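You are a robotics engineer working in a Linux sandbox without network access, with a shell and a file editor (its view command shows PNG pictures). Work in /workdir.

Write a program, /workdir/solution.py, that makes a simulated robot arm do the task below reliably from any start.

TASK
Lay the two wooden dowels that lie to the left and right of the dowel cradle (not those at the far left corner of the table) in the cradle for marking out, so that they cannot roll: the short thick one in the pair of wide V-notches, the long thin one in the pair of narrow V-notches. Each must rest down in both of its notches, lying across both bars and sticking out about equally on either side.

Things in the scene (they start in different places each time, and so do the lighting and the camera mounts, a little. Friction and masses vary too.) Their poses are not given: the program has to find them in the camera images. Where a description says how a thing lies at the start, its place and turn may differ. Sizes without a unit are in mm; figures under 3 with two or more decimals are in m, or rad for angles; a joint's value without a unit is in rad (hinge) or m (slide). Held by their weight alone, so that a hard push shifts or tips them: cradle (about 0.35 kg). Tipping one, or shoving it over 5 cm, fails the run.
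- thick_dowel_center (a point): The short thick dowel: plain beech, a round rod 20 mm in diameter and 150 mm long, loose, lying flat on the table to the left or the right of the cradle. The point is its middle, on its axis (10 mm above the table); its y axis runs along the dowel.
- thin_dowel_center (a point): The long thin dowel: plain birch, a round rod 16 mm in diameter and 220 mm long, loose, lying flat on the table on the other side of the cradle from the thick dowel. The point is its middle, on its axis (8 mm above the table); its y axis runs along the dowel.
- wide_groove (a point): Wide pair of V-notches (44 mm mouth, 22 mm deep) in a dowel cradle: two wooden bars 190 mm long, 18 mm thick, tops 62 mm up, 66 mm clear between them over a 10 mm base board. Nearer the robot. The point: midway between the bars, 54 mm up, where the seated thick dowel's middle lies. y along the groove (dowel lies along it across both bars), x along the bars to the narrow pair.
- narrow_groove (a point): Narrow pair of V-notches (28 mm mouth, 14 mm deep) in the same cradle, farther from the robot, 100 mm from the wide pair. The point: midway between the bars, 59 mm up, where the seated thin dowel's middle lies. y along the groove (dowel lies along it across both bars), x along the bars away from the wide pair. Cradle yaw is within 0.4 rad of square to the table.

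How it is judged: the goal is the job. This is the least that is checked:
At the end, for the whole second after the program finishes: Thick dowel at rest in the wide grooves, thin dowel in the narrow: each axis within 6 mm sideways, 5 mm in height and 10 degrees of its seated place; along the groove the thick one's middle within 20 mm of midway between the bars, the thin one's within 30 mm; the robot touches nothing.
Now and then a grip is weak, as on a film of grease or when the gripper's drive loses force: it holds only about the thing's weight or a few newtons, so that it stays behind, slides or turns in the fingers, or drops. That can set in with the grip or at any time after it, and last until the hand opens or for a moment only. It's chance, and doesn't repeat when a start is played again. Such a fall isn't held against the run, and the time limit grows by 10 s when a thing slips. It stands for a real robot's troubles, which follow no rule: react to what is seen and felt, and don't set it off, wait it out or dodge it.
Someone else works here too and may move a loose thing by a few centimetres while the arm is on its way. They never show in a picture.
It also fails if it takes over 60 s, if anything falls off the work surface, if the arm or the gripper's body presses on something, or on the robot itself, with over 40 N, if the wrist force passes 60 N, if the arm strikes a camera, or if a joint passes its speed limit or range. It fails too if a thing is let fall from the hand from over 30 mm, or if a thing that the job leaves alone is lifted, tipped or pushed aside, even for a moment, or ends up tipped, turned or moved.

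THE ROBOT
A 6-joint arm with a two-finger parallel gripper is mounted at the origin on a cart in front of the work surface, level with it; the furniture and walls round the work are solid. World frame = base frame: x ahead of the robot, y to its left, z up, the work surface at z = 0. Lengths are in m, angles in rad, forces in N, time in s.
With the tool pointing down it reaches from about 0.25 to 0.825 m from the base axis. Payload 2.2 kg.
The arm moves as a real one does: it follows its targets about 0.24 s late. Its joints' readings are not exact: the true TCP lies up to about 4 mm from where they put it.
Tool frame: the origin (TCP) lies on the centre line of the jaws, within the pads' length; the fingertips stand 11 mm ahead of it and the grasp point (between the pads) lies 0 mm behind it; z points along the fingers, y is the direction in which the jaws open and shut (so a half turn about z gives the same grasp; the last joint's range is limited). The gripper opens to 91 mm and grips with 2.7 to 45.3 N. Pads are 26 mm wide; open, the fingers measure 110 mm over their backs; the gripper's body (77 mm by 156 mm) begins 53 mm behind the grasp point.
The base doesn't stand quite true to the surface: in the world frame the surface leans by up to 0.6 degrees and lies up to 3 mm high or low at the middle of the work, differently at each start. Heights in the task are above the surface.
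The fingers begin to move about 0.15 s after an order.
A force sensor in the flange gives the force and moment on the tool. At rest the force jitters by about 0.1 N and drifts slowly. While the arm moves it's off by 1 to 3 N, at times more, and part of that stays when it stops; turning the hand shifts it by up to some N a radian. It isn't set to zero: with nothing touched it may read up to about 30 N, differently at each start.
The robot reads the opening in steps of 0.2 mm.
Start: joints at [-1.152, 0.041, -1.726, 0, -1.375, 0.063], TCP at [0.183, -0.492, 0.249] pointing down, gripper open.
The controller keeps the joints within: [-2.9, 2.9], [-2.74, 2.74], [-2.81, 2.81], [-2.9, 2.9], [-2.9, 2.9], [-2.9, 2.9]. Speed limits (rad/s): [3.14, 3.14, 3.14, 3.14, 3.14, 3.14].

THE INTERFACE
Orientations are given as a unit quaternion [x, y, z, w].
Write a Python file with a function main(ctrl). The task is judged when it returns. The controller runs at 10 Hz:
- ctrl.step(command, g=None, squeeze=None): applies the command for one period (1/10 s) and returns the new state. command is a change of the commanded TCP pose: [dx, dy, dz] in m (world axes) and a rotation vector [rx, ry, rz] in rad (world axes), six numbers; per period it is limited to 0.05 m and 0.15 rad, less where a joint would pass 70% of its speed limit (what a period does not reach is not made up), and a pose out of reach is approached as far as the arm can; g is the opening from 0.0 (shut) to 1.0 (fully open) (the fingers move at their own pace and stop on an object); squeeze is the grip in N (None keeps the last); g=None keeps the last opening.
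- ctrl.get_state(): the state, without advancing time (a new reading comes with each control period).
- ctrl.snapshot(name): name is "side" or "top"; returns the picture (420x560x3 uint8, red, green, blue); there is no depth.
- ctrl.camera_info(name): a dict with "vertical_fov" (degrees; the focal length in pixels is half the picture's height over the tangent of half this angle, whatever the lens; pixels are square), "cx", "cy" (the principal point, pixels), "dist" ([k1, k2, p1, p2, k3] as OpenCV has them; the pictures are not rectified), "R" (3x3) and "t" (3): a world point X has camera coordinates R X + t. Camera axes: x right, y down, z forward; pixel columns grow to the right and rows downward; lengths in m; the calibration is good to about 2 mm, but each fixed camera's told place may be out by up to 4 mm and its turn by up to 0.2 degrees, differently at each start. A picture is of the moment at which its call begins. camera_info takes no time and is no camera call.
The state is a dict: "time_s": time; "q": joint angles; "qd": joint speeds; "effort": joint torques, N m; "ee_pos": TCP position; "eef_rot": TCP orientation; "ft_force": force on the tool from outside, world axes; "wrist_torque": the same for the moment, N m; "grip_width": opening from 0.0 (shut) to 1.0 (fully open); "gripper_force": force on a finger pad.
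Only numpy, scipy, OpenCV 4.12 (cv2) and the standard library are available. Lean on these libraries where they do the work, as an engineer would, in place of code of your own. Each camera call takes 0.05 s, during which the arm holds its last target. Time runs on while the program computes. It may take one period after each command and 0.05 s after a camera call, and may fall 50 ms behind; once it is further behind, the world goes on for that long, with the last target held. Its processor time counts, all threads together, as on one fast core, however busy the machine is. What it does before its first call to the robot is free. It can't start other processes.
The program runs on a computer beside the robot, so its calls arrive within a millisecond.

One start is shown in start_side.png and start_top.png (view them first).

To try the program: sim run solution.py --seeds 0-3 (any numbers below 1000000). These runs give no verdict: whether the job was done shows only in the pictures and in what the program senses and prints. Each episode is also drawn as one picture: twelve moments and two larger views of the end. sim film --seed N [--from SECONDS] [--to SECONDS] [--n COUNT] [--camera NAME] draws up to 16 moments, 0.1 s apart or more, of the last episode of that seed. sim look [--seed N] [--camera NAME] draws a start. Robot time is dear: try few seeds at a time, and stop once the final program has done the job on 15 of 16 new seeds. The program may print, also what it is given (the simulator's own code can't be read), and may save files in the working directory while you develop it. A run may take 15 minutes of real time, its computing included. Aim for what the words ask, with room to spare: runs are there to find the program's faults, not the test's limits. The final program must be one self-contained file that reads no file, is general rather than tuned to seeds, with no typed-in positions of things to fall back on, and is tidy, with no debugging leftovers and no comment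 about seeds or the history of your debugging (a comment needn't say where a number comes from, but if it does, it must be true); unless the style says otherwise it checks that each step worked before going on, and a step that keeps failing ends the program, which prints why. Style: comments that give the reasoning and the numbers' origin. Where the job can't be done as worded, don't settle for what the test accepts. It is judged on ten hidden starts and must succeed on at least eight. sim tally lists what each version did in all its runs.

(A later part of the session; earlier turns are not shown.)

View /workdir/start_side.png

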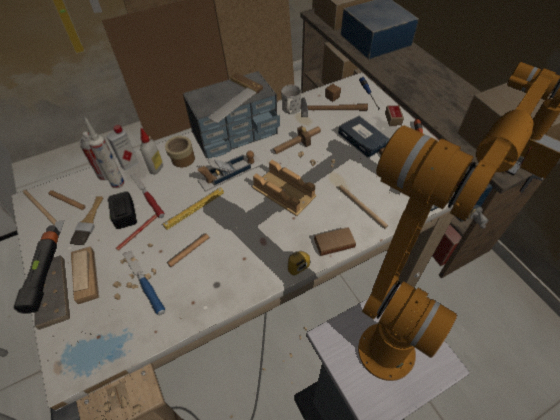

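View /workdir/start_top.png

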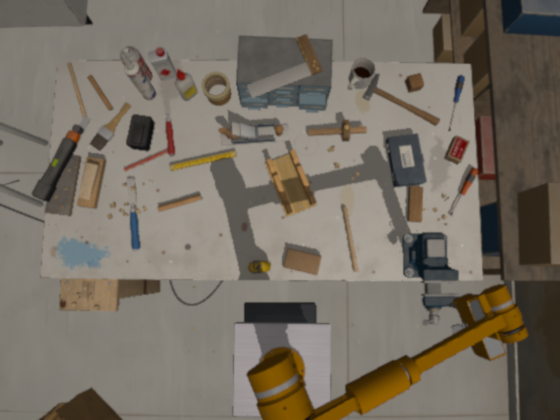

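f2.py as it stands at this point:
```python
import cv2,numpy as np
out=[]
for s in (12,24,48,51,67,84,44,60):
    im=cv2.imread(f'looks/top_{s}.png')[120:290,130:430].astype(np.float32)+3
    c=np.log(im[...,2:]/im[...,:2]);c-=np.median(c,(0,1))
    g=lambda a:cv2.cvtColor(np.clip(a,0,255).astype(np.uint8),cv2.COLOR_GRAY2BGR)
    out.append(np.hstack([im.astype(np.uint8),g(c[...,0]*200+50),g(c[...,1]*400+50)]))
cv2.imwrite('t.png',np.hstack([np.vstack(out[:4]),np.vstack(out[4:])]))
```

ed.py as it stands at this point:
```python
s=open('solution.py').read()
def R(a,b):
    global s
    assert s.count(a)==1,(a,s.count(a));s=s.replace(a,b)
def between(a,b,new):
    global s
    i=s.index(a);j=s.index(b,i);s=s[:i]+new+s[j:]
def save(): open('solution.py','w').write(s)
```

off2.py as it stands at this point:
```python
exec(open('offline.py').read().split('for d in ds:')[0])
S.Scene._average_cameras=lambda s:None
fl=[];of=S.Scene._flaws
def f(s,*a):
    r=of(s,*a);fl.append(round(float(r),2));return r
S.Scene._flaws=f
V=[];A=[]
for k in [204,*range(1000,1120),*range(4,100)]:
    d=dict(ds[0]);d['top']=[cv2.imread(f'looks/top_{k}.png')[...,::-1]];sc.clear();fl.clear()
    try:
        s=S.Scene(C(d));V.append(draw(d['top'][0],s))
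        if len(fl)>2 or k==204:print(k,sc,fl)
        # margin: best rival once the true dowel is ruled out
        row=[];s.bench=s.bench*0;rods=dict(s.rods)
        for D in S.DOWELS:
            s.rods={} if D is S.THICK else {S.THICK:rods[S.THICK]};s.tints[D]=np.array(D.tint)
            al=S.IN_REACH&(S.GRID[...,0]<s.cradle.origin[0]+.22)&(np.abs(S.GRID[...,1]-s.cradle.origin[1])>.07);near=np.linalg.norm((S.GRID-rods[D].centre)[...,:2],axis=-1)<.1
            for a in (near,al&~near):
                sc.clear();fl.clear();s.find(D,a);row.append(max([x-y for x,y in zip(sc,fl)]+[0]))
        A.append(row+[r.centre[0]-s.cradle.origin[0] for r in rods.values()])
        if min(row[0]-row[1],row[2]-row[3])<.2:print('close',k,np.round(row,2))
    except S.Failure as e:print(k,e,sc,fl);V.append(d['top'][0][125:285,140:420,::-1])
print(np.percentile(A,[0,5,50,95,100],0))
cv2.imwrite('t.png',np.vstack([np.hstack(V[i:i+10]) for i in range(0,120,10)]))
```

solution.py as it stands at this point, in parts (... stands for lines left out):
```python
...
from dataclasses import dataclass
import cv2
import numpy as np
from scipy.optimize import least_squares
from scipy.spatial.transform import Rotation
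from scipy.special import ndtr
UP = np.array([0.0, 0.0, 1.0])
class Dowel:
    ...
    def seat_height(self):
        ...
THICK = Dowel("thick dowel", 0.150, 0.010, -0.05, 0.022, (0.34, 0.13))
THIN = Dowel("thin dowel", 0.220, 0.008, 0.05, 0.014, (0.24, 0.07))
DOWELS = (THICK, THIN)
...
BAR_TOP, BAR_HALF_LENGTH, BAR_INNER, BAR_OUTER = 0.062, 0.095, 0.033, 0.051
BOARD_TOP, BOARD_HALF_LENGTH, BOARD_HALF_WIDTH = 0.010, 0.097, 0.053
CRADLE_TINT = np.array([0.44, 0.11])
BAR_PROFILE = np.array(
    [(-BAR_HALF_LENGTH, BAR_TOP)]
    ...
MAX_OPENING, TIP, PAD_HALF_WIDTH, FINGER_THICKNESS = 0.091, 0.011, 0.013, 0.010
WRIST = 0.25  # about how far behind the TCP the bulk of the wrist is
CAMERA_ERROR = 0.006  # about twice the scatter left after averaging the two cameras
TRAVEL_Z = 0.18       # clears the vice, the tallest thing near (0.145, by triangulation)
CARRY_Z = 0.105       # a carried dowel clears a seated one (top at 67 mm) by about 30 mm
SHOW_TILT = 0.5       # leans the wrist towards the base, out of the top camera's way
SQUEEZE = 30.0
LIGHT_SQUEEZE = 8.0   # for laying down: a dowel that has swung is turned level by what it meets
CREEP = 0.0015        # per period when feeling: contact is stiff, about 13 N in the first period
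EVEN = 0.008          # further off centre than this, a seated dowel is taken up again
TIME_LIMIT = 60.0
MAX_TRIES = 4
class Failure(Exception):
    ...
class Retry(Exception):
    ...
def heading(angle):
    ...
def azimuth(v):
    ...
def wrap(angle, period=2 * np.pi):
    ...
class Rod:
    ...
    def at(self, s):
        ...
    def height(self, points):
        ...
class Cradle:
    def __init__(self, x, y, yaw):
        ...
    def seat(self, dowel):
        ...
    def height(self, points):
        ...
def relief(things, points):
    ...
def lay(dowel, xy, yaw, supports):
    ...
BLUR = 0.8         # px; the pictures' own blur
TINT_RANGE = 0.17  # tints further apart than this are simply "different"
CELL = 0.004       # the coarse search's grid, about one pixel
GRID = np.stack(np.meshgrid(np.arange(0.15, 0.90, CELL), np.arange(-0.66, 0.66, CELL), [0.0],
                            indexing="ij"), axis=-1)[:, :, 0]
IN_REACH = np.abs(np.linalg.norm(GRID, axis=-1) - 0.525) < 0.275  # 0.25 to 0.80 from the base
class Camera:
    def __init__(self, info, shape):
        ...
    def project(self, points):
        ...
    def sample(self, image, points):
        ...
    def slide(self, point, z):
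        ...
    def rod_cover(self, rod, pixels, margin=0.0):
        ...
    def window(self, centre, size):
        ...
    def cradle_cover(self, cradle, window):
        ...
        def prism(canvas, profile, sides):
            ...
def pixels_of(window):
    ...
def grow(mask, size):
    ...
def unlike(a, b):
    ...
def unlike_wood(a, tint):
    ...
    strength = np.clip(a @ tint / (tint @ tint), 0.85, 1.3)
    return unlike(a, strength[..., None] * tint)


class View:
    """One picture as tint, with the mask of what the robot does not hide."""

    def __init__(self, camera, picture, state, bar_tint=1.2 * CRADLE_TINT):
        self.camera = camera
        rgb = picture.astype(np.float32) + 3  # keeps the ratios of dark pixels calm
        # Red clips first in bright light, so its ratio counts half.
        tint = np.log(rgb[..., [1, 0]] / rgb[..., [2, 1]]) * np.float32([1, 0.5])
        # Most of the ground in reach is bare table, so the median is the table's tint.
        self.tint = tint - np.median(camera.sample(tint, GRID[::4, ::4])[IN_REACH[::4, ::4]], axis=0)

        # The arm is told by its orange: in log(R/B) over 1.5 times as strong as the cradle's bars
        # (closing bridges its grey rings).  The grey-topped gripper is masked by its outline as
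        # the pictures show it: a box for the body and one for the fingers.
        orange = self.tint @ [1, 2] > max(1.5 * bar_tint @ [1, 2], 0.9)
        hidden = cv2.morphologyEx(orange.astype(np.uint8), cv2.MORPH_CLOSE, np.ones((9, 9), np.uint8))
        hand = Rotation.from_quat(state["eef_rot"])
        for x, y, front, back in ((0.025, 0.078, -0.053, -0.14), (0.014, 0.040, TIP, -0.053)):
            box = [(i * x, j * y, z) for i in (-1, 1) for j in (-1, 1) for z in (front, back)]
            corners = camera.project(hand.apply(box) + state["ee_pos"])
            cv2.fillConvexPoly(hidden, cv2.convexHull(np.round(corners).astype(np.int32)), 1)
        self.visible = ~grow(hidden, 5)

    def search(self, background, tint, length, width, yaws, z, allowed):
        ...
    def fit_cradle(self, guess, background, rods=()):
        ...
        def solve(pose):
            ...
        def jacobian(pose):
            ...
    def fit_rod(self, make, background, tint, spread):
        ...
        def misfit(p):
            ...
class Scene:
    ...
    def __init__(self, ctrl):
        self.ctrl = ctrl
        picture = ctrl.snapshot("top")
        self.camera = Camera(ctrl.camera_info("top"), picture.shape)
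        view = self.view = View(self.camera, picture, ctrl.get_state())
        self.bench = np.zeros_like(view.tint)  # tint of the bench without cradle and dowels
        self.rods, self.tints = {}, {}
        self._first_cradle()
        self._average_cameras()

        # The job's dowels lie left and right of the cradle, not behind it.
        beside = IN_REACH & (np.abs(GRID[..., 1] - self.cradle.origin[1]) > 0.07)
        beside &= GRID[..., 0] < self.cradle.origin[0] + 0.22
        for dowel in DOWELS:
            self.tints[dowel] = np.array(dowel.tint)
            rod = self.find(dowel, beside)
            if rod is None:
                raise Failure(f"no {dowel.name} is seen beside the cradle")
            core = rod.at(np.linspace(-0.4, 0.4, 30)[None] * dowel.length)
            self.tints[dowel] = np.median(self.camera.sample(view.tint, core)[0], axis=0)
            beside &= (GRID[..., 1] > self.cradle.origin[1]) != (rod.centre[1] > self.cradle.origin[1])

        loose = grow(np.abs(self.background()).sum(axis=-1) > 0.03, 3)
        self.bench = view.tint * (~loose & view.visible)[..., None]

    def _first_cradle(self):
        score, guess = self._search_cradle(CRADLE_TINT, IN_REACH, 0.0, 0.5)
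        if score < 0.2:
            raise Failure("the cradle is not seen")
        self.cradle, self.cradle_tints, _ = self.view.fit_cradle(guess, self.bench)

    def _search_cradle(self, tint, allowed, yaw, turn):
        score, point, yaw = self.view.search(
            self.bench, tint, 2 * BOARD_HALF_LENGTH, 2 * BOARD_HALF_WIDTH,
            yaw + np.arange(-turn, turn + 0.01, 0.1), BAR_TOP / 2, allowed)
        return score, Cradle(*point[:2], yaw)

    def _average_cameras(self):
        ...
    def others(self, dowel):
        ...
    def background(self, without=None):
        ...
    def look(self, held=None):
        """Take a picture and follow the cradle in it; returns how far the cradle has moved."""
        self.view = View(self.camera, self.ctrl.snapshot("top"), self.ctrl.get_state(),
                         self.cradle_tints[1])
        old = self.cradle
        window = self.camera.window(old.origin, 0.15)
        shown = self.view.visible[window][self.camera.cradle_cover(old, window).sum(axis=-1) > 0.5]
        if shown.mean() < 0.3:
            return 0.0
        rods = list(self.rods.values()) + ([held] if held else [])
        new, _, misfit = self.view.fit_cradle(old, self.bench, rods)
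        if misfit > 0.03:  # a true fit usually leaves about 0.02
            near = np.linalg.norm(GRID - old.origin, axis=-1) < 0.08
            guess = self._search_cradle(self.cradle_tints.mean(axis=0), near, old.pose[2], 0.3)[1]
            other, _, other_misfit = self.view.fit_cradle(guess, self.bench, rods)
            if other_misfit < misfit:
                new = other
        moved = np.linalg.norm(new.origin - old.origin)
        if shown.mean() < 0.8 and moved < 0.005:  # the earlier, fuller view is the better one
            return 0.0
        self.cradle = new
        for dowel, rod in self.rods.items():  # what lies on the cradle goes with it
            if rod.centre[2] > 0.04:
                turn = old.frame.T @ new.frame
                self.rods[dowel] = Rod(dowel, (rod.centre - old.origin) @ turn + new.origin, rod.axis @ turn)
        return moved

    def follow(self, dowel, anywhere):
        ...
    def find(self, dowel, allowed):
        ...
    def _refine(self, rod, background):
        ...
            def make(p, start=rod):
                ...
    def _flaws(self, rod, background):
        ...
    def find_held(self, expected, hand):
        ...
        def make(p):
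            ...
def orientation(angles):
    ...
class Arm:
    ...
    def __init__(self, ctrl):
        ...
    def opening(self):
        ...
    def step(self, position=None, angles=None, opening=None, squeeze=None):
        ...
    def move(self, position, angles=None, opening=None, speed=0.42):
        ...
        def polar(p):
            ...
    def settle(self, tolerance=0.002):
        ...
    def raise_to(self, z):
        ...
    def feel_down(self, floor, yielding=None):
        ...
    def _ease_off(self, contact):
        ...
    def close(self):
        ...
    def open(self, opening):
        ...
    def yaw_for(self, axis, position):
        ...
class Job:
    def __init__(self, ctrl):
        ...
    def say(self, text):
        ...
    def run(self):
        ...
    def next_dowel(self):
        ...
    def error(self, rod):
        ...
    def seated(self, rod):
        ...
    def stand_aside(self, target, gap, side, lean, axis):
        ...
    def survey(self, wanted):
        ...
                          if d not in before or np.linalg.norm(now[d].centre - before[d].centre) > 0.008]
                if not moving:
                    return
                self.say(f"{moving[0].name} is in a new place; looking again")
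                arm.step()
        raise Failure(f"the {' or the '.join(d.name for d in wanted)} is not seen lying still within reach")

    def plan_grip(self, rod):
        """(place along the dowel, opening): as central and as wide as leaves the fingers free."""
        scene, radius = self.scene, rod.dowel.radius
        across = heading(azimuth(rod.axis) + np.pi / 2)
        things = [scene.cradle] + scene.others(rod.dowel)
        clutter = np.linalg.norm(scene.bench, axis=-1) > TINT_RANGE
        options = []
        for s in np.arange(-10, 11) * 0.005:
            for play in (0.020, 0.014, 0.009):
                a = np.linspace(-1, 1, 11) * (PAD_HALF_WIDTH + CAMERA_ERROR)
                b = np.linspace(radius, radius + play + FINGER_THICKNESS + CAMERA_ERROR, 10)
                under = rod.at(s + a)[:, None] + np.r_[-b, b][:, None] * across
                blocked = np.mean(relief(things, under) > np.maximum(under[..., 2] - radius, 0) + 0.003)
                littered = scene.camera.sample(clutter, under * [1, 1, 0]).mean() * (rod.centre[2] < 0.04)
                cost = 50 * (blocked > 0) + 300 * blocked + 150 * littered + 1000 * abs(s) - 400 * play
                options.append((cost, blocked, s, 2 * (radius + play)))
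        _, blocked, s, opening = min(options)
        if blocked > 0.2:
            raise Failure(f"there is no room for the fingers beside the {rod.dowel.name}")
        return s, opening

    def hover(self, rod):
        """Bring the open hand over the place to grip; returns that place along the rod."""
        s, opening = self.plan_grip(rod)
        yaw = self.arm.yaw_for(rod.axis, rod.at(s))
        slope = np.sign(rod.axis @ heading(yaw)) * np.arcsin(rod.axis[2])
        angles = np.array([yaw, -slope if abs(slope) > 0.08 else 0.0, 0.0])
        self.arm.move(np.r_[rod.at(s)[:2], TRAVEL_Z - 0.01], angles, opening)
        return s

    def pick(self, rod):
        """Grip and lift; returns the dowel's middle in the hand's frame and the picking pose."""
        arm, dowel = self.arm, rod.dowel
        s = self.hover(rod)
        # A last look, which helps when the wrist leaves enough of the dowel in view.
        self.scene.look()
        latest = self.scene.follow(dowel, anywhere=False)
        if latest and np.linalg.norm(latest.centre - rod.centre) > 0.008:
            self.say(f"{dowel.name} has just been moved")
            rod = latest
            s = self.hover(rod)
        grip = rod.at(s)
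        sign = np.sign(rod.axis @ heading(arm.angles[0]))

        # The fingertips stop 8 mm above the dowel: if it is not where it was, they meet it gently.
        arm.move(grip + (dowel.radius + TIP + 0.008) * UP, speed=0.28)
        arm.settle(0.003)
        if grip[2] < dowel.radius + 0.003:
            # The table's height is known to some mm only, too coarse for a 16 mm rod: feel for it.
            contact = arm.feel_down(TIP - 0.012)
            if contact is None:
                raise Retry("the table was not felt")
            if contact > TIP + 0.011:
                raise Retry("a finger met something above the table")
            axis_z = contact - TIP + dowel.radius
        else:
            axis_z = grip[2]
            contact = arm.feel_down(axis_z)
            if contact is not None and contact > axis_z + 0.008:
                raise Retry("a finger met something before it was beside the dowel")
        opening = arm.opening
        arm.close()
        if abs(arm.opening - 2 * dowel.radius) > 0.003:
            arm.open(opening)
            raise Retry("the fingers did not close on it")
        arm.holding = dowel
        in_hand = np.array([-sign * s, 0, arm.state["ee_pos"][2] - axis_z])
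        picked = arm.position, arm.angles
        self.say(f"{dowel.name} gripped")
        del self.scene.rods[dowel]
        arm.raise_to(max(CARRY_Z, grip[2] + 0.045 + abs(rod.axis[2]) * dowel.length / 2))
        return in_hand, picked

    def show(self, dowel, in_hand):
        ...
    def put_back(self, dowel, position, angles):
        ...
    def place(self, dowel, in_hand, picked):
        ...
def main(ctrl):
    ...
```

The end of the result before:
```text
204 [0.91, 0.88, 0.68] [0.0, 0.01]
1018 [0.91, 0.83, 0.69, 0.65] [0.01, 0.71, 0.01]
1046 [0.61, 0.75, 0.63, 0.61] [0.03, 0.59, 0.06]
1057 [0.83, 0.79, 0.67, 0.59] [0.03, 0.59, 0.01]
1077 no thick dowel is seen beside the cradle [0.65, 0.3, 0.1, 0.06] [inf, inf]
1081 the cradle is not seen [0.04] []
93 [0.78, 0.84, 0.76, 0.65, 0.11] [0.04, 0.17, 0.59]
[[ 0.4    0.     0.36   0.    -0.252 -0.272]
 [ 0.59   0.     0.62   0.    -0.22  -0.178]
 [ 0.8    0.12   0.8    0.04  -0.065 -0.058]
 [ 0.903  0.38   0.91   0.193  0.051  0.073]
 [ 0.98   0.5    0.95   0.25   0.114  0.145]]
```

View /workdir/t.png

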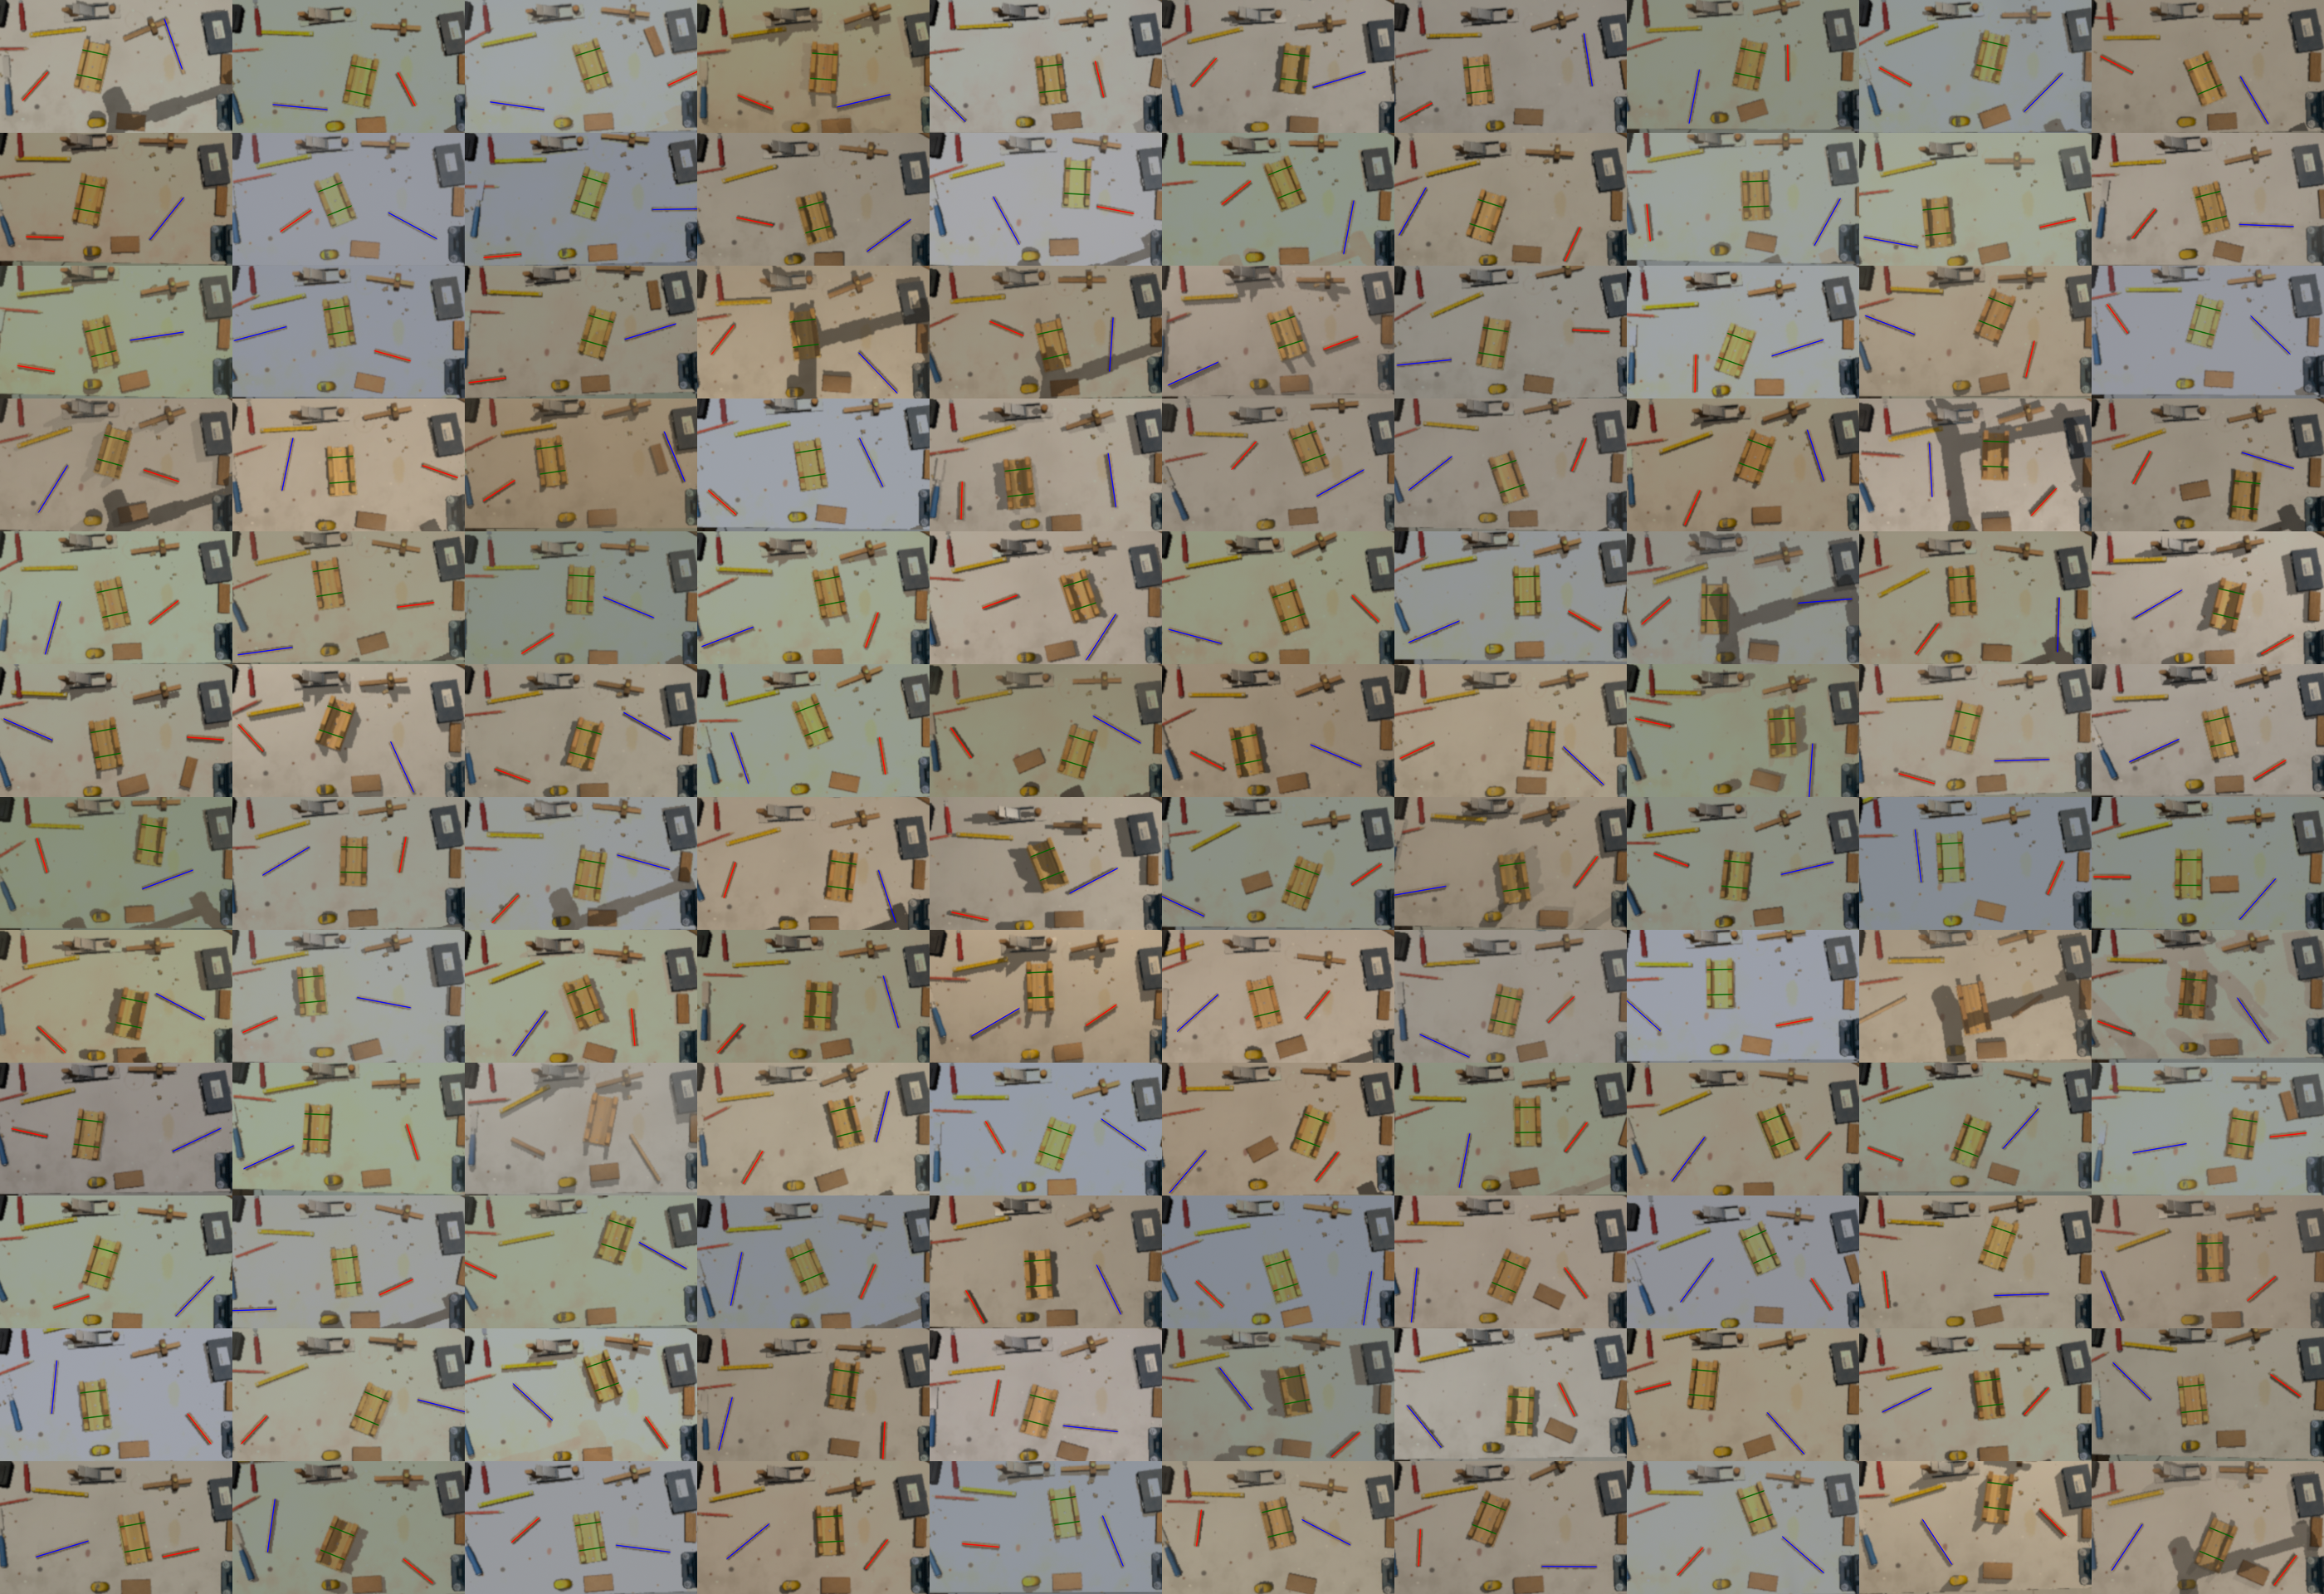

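```bash
cd /workdir; cat > f2.py <<'E'
import cv2,numpy as np
out=[]
for s in (1077,1081,1031,1046):
    im=cv2.imread(f'looks/top_{s}.png')[120:290,130:430].astype(np.float32)+3
    c=np.log(im[...,[1,2]]/im[...,[0,1]]);c-=np.median(c,(0,1))
    g=lambda a:cv2.cvtColor(np.clip(a,0,255).astype(np.uint8),cv2.COLOR_GRAY2BGR)
    out.append(np.hstack([im.astype(np.uint8),g(c[...,0]*400+50),g(c[...,1]*400+50)]))
cv2.imwrite('t.png',cv2.resize(np.vstack(out),None,fx=2,fy=2,interpolation=2))
E
python3 f2.py
```

View /workdir/t.png

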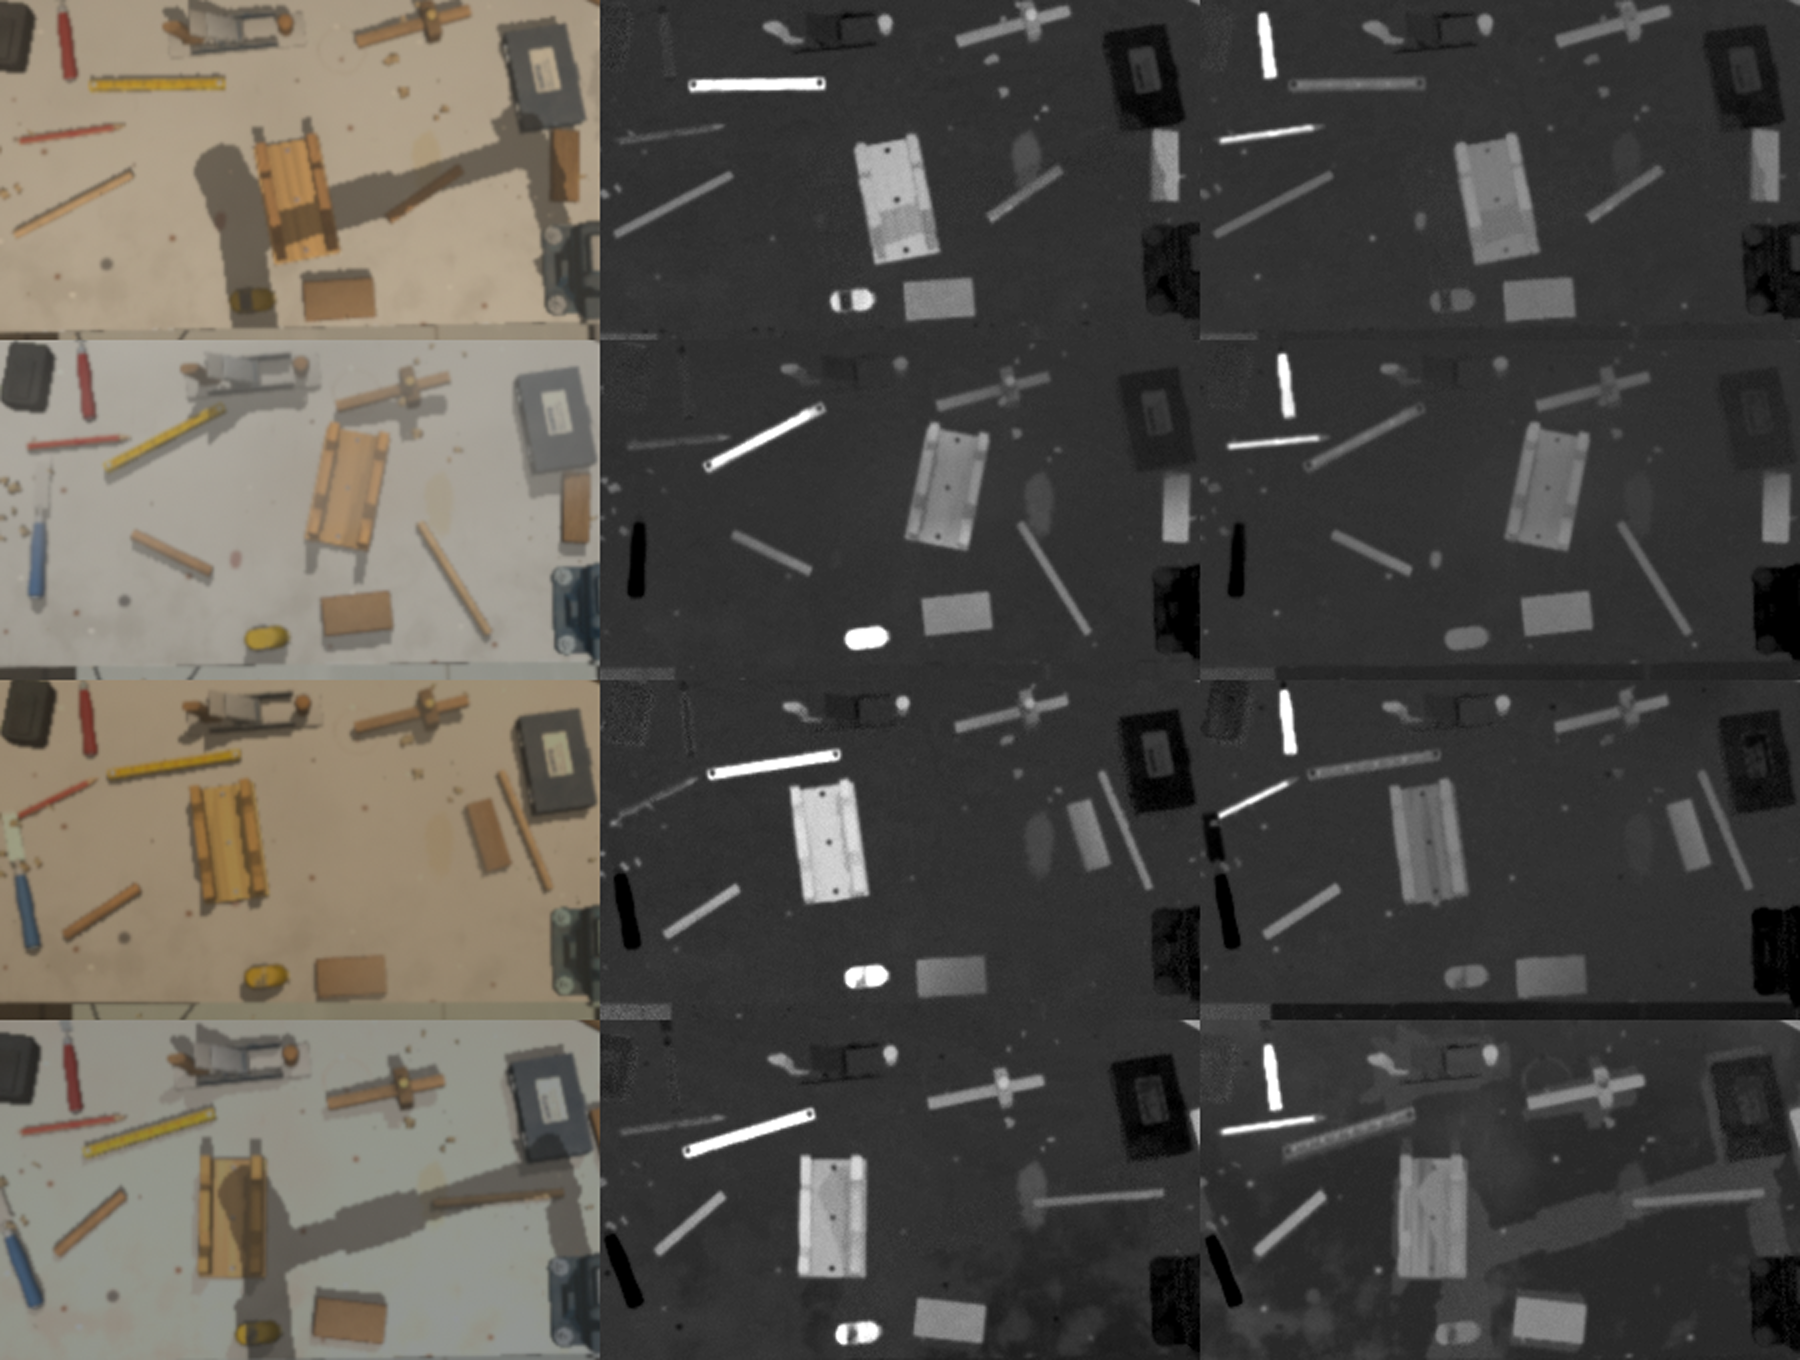

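```bash
cd /workdir; python3 - <<'E'
from ed import *
R("def __init__(self, camera, picture, state, bar_tint=1.2 * CRADLE_TINT):","def __init__(self, camera, picture, state, gain=1.0, bar_tint=1.2 * CRADLE_TINT):")
R("        rgb = picture.astype(np.float32) + 3  # keeps the ratios of dark pixels calm\n","""        # Haze adds light to every pixel; the darkest blue (the orange arm has none) shows how much.
        haze = np.percentile(picture[::2, ::2, 2], 0.5)
        rgb = np.maximum(picture.astype(np.float32) - haze, 0) + 3  # + 3 calms the darkest pixels
""")
R("np.float32([1, 0.5])","np.float32([gain, gain / 2])")
between("        view = self.view = View(","        self._average_cameras()",'''        self.bench = np.zeros((*picture.shape[:2], 2), np.float32)  # without cradle and dowels
        self.rods, self.tints = {}, {}
        self._first_cradle(picture)
''')
between("    def _first_cradle","    def _search_cradle",'''    def _first_cradle(self, picture):
        for self.gain in (1.0, 1.5):  # glare can leave the colours pale
            self.view = View(self.camera, picture, self.ctrl.get_state(), self.gain)
            score, guess = self._search_cradle(CRADLE_TINT, IN_REACH, 0.0, 0.5)
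            if score > 0.35:
                self.cradle, self.cradle_tints, _ = self.view.fit_cradle(guess, self.bench)
                return
        raise Failure("the cradle is not seen")

''')
R("self.camera.sample(view.tint, core)","self.camera.sample(self.view.tint, core)")
R("        self.bench = view.tint * (~loose & view.visible)[..., None]\n","""        self.bench = self.view.tint * (~loose & self.view.visible)[..., None]
        # Coloured or steel-blue things at least 5 pixels (17 mm) wide are solid; smaller ones
        # are shavings and stains.
        self.litter = (np.linalg.norm(self.bench, axis=-1) > TINT_RANGE) | (self.bench[..., 0] < -0.07)
        self.solid = cv2.morphologyEx((self.litter | ~self.view.visible).astype(np.uint8),
                                      cv2.MORPH_OPEN, np.ones((5, 5), np.uint8))
""")
R("self.cradle_tints[1])\n        old","self.gain, self.cradle_tints[1])\n        old")
between("    def plan_grip","    def hover",'''    def plan_grip(self, rod):
        """(place along the dowel, opening, whether it is tight): central and wide if there is room."""
        scene, radius = self.scene, rod.dowel.radius
        across = heading(azimuth(rod.axis) + np.pi / 2)
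        things = [scene.cradle] + scene.others(rod.dowel)
        low = rod.centre[2] < 0.04  # the fingers go down among the things on the table
        # Held further off centre than this, it could not be laid across both bars.
        most = int((rod.dowel.length / 2 - BAR_OUTER + 0.008) / 0.005)
        options = []
        for s in np.arange(-most, most + 1) * 0.005:
            for play in (0.020, 0.014, 0.009):
                a = np.linspace(-1, 1, 11) * (PAD_HALF_WIDTH + CAMERA_ERROR)
                b = np.linspace(radius, radius + play + FINGER_THICKNESS + CAMERA_ERROR, 10)
                under = rod.at(s + a)[:, None] + np.r_[-b, b][:, None] * across
                solid, litter = (scene.camera.sample(mask, under * [1, 1, 0]) * low
                                 for mask in (scene.solid, scene.litter))
                higher = relief(things, under) > np.maximum(under[..., 2] - radius, 0) + 0.003
                blocked = np.mean(higher | (solid > 0.5))
                # In mm off centre: that is cheap to mend, a finger on a neighbour is not.
                cost = 1000 * abs(s) - 400 * play + 30 * (blocked > 0) + 1500 * blocked + 30 * litter.mean()
                options.append((cost, blocked, s, 2 * (radius + play)))
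        _, blocked, s, opening = min(options)
        if blocked > 0.2:
            raise Failure(f"there is no room for the fingers beside the {rod.dowel.name}")
        return s, opening, blocked > 0

''')
R("s, opening = self.plan_grip(rod)","s, opening, tight = self.plan_grip(rod)")
R("returns that place along the rod.","returns it and `tight` as in plan_grip.")
R("angles, opening)\n        return s\n","angles, opening)\n        return s, tight\n")
R("        s = self.hover(rod)\n        # A last","        s, tight = self.hover(rod)\n        # A last")
R("            s = self.hover(rod)","            s, tight = self.hover(rod)")
R("""they meet it gently.
        arm.move(grip + (dowel.radius + TIP + 0.008) * UP""","""they meet it gently.
        # Close to a neighbour, the creeping starts higher still.
        arm.move(grip + (dowel.radius + TIP + (0.035 if tight else 0.008)) * UP""")
save()
E
python3 - <<'E'
s=open('/workdir/off2.py').read()
s=s.replace("        # margin:","""        j=S.Job.__new__(S.Job);j.scene=s
        for r in s.rods.values():
            p=j.plan_grip(r)
            if abs(p[0])>.001 or p[1]<.05 or p[2]:print(' grip',k,r.dowel.name,np.round(p,3),r.centre);G.append(V[-1])
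        if s.gain>1:print('gain',k)
        # margin:""").replace("V=[];A=[]","V=[];A=[];G=[]").replace("cv2.imwrite('t.png',np.vstack([np.hstack(V[i:i+10]) for i in range(0,120,10)]))","G+=[G[0]*0]*(-len(G)%5);cv2.imwrite('t.png',cv2.resize(np.vstack([np.hstack(G[i:i+5]) for i in range(0,len(G),5)]),None,fx=1.4,fy=1.4))")
open('/workdir/off2.py','w').write(s)
E
OMP_NUM_THREADS=1 OPENBLAS_NUM_THREADS=1 python3 off2.py
```

View /workdir/t.png

```text
204 [0.91, 0.88, 0.68] [0.0, 0.01]
1018 [0.91, 0.83, 0.69, 0.65] [0.01, 0.71, 0.01]
 grip 1031 thin dowel [0.    0.044 0.   ] [ 0.61  -0.363  0.008]
1057 [0.89, 0.84, 0.67, 0.65] [0.01, 0.6, 0.0]
gain 1081
93 [0.78, 0.84, 0.76, 0.62, 0.1] [0.03, 0.19, 0.59]
[[ 0.5    0.     0.51   0.    -0.252 -0.272]
 [ 0.628  0.     0.63   0.    -0.22  -0.178]
 [ 0.81   0.13   0.81   0.05  -0.065 -0.059]
 [ 0.902  0.4    0.91   0.19   0.051  0.073]
 [ 0.98   0.5    0.95   0.25   0.114  0.145]]
```

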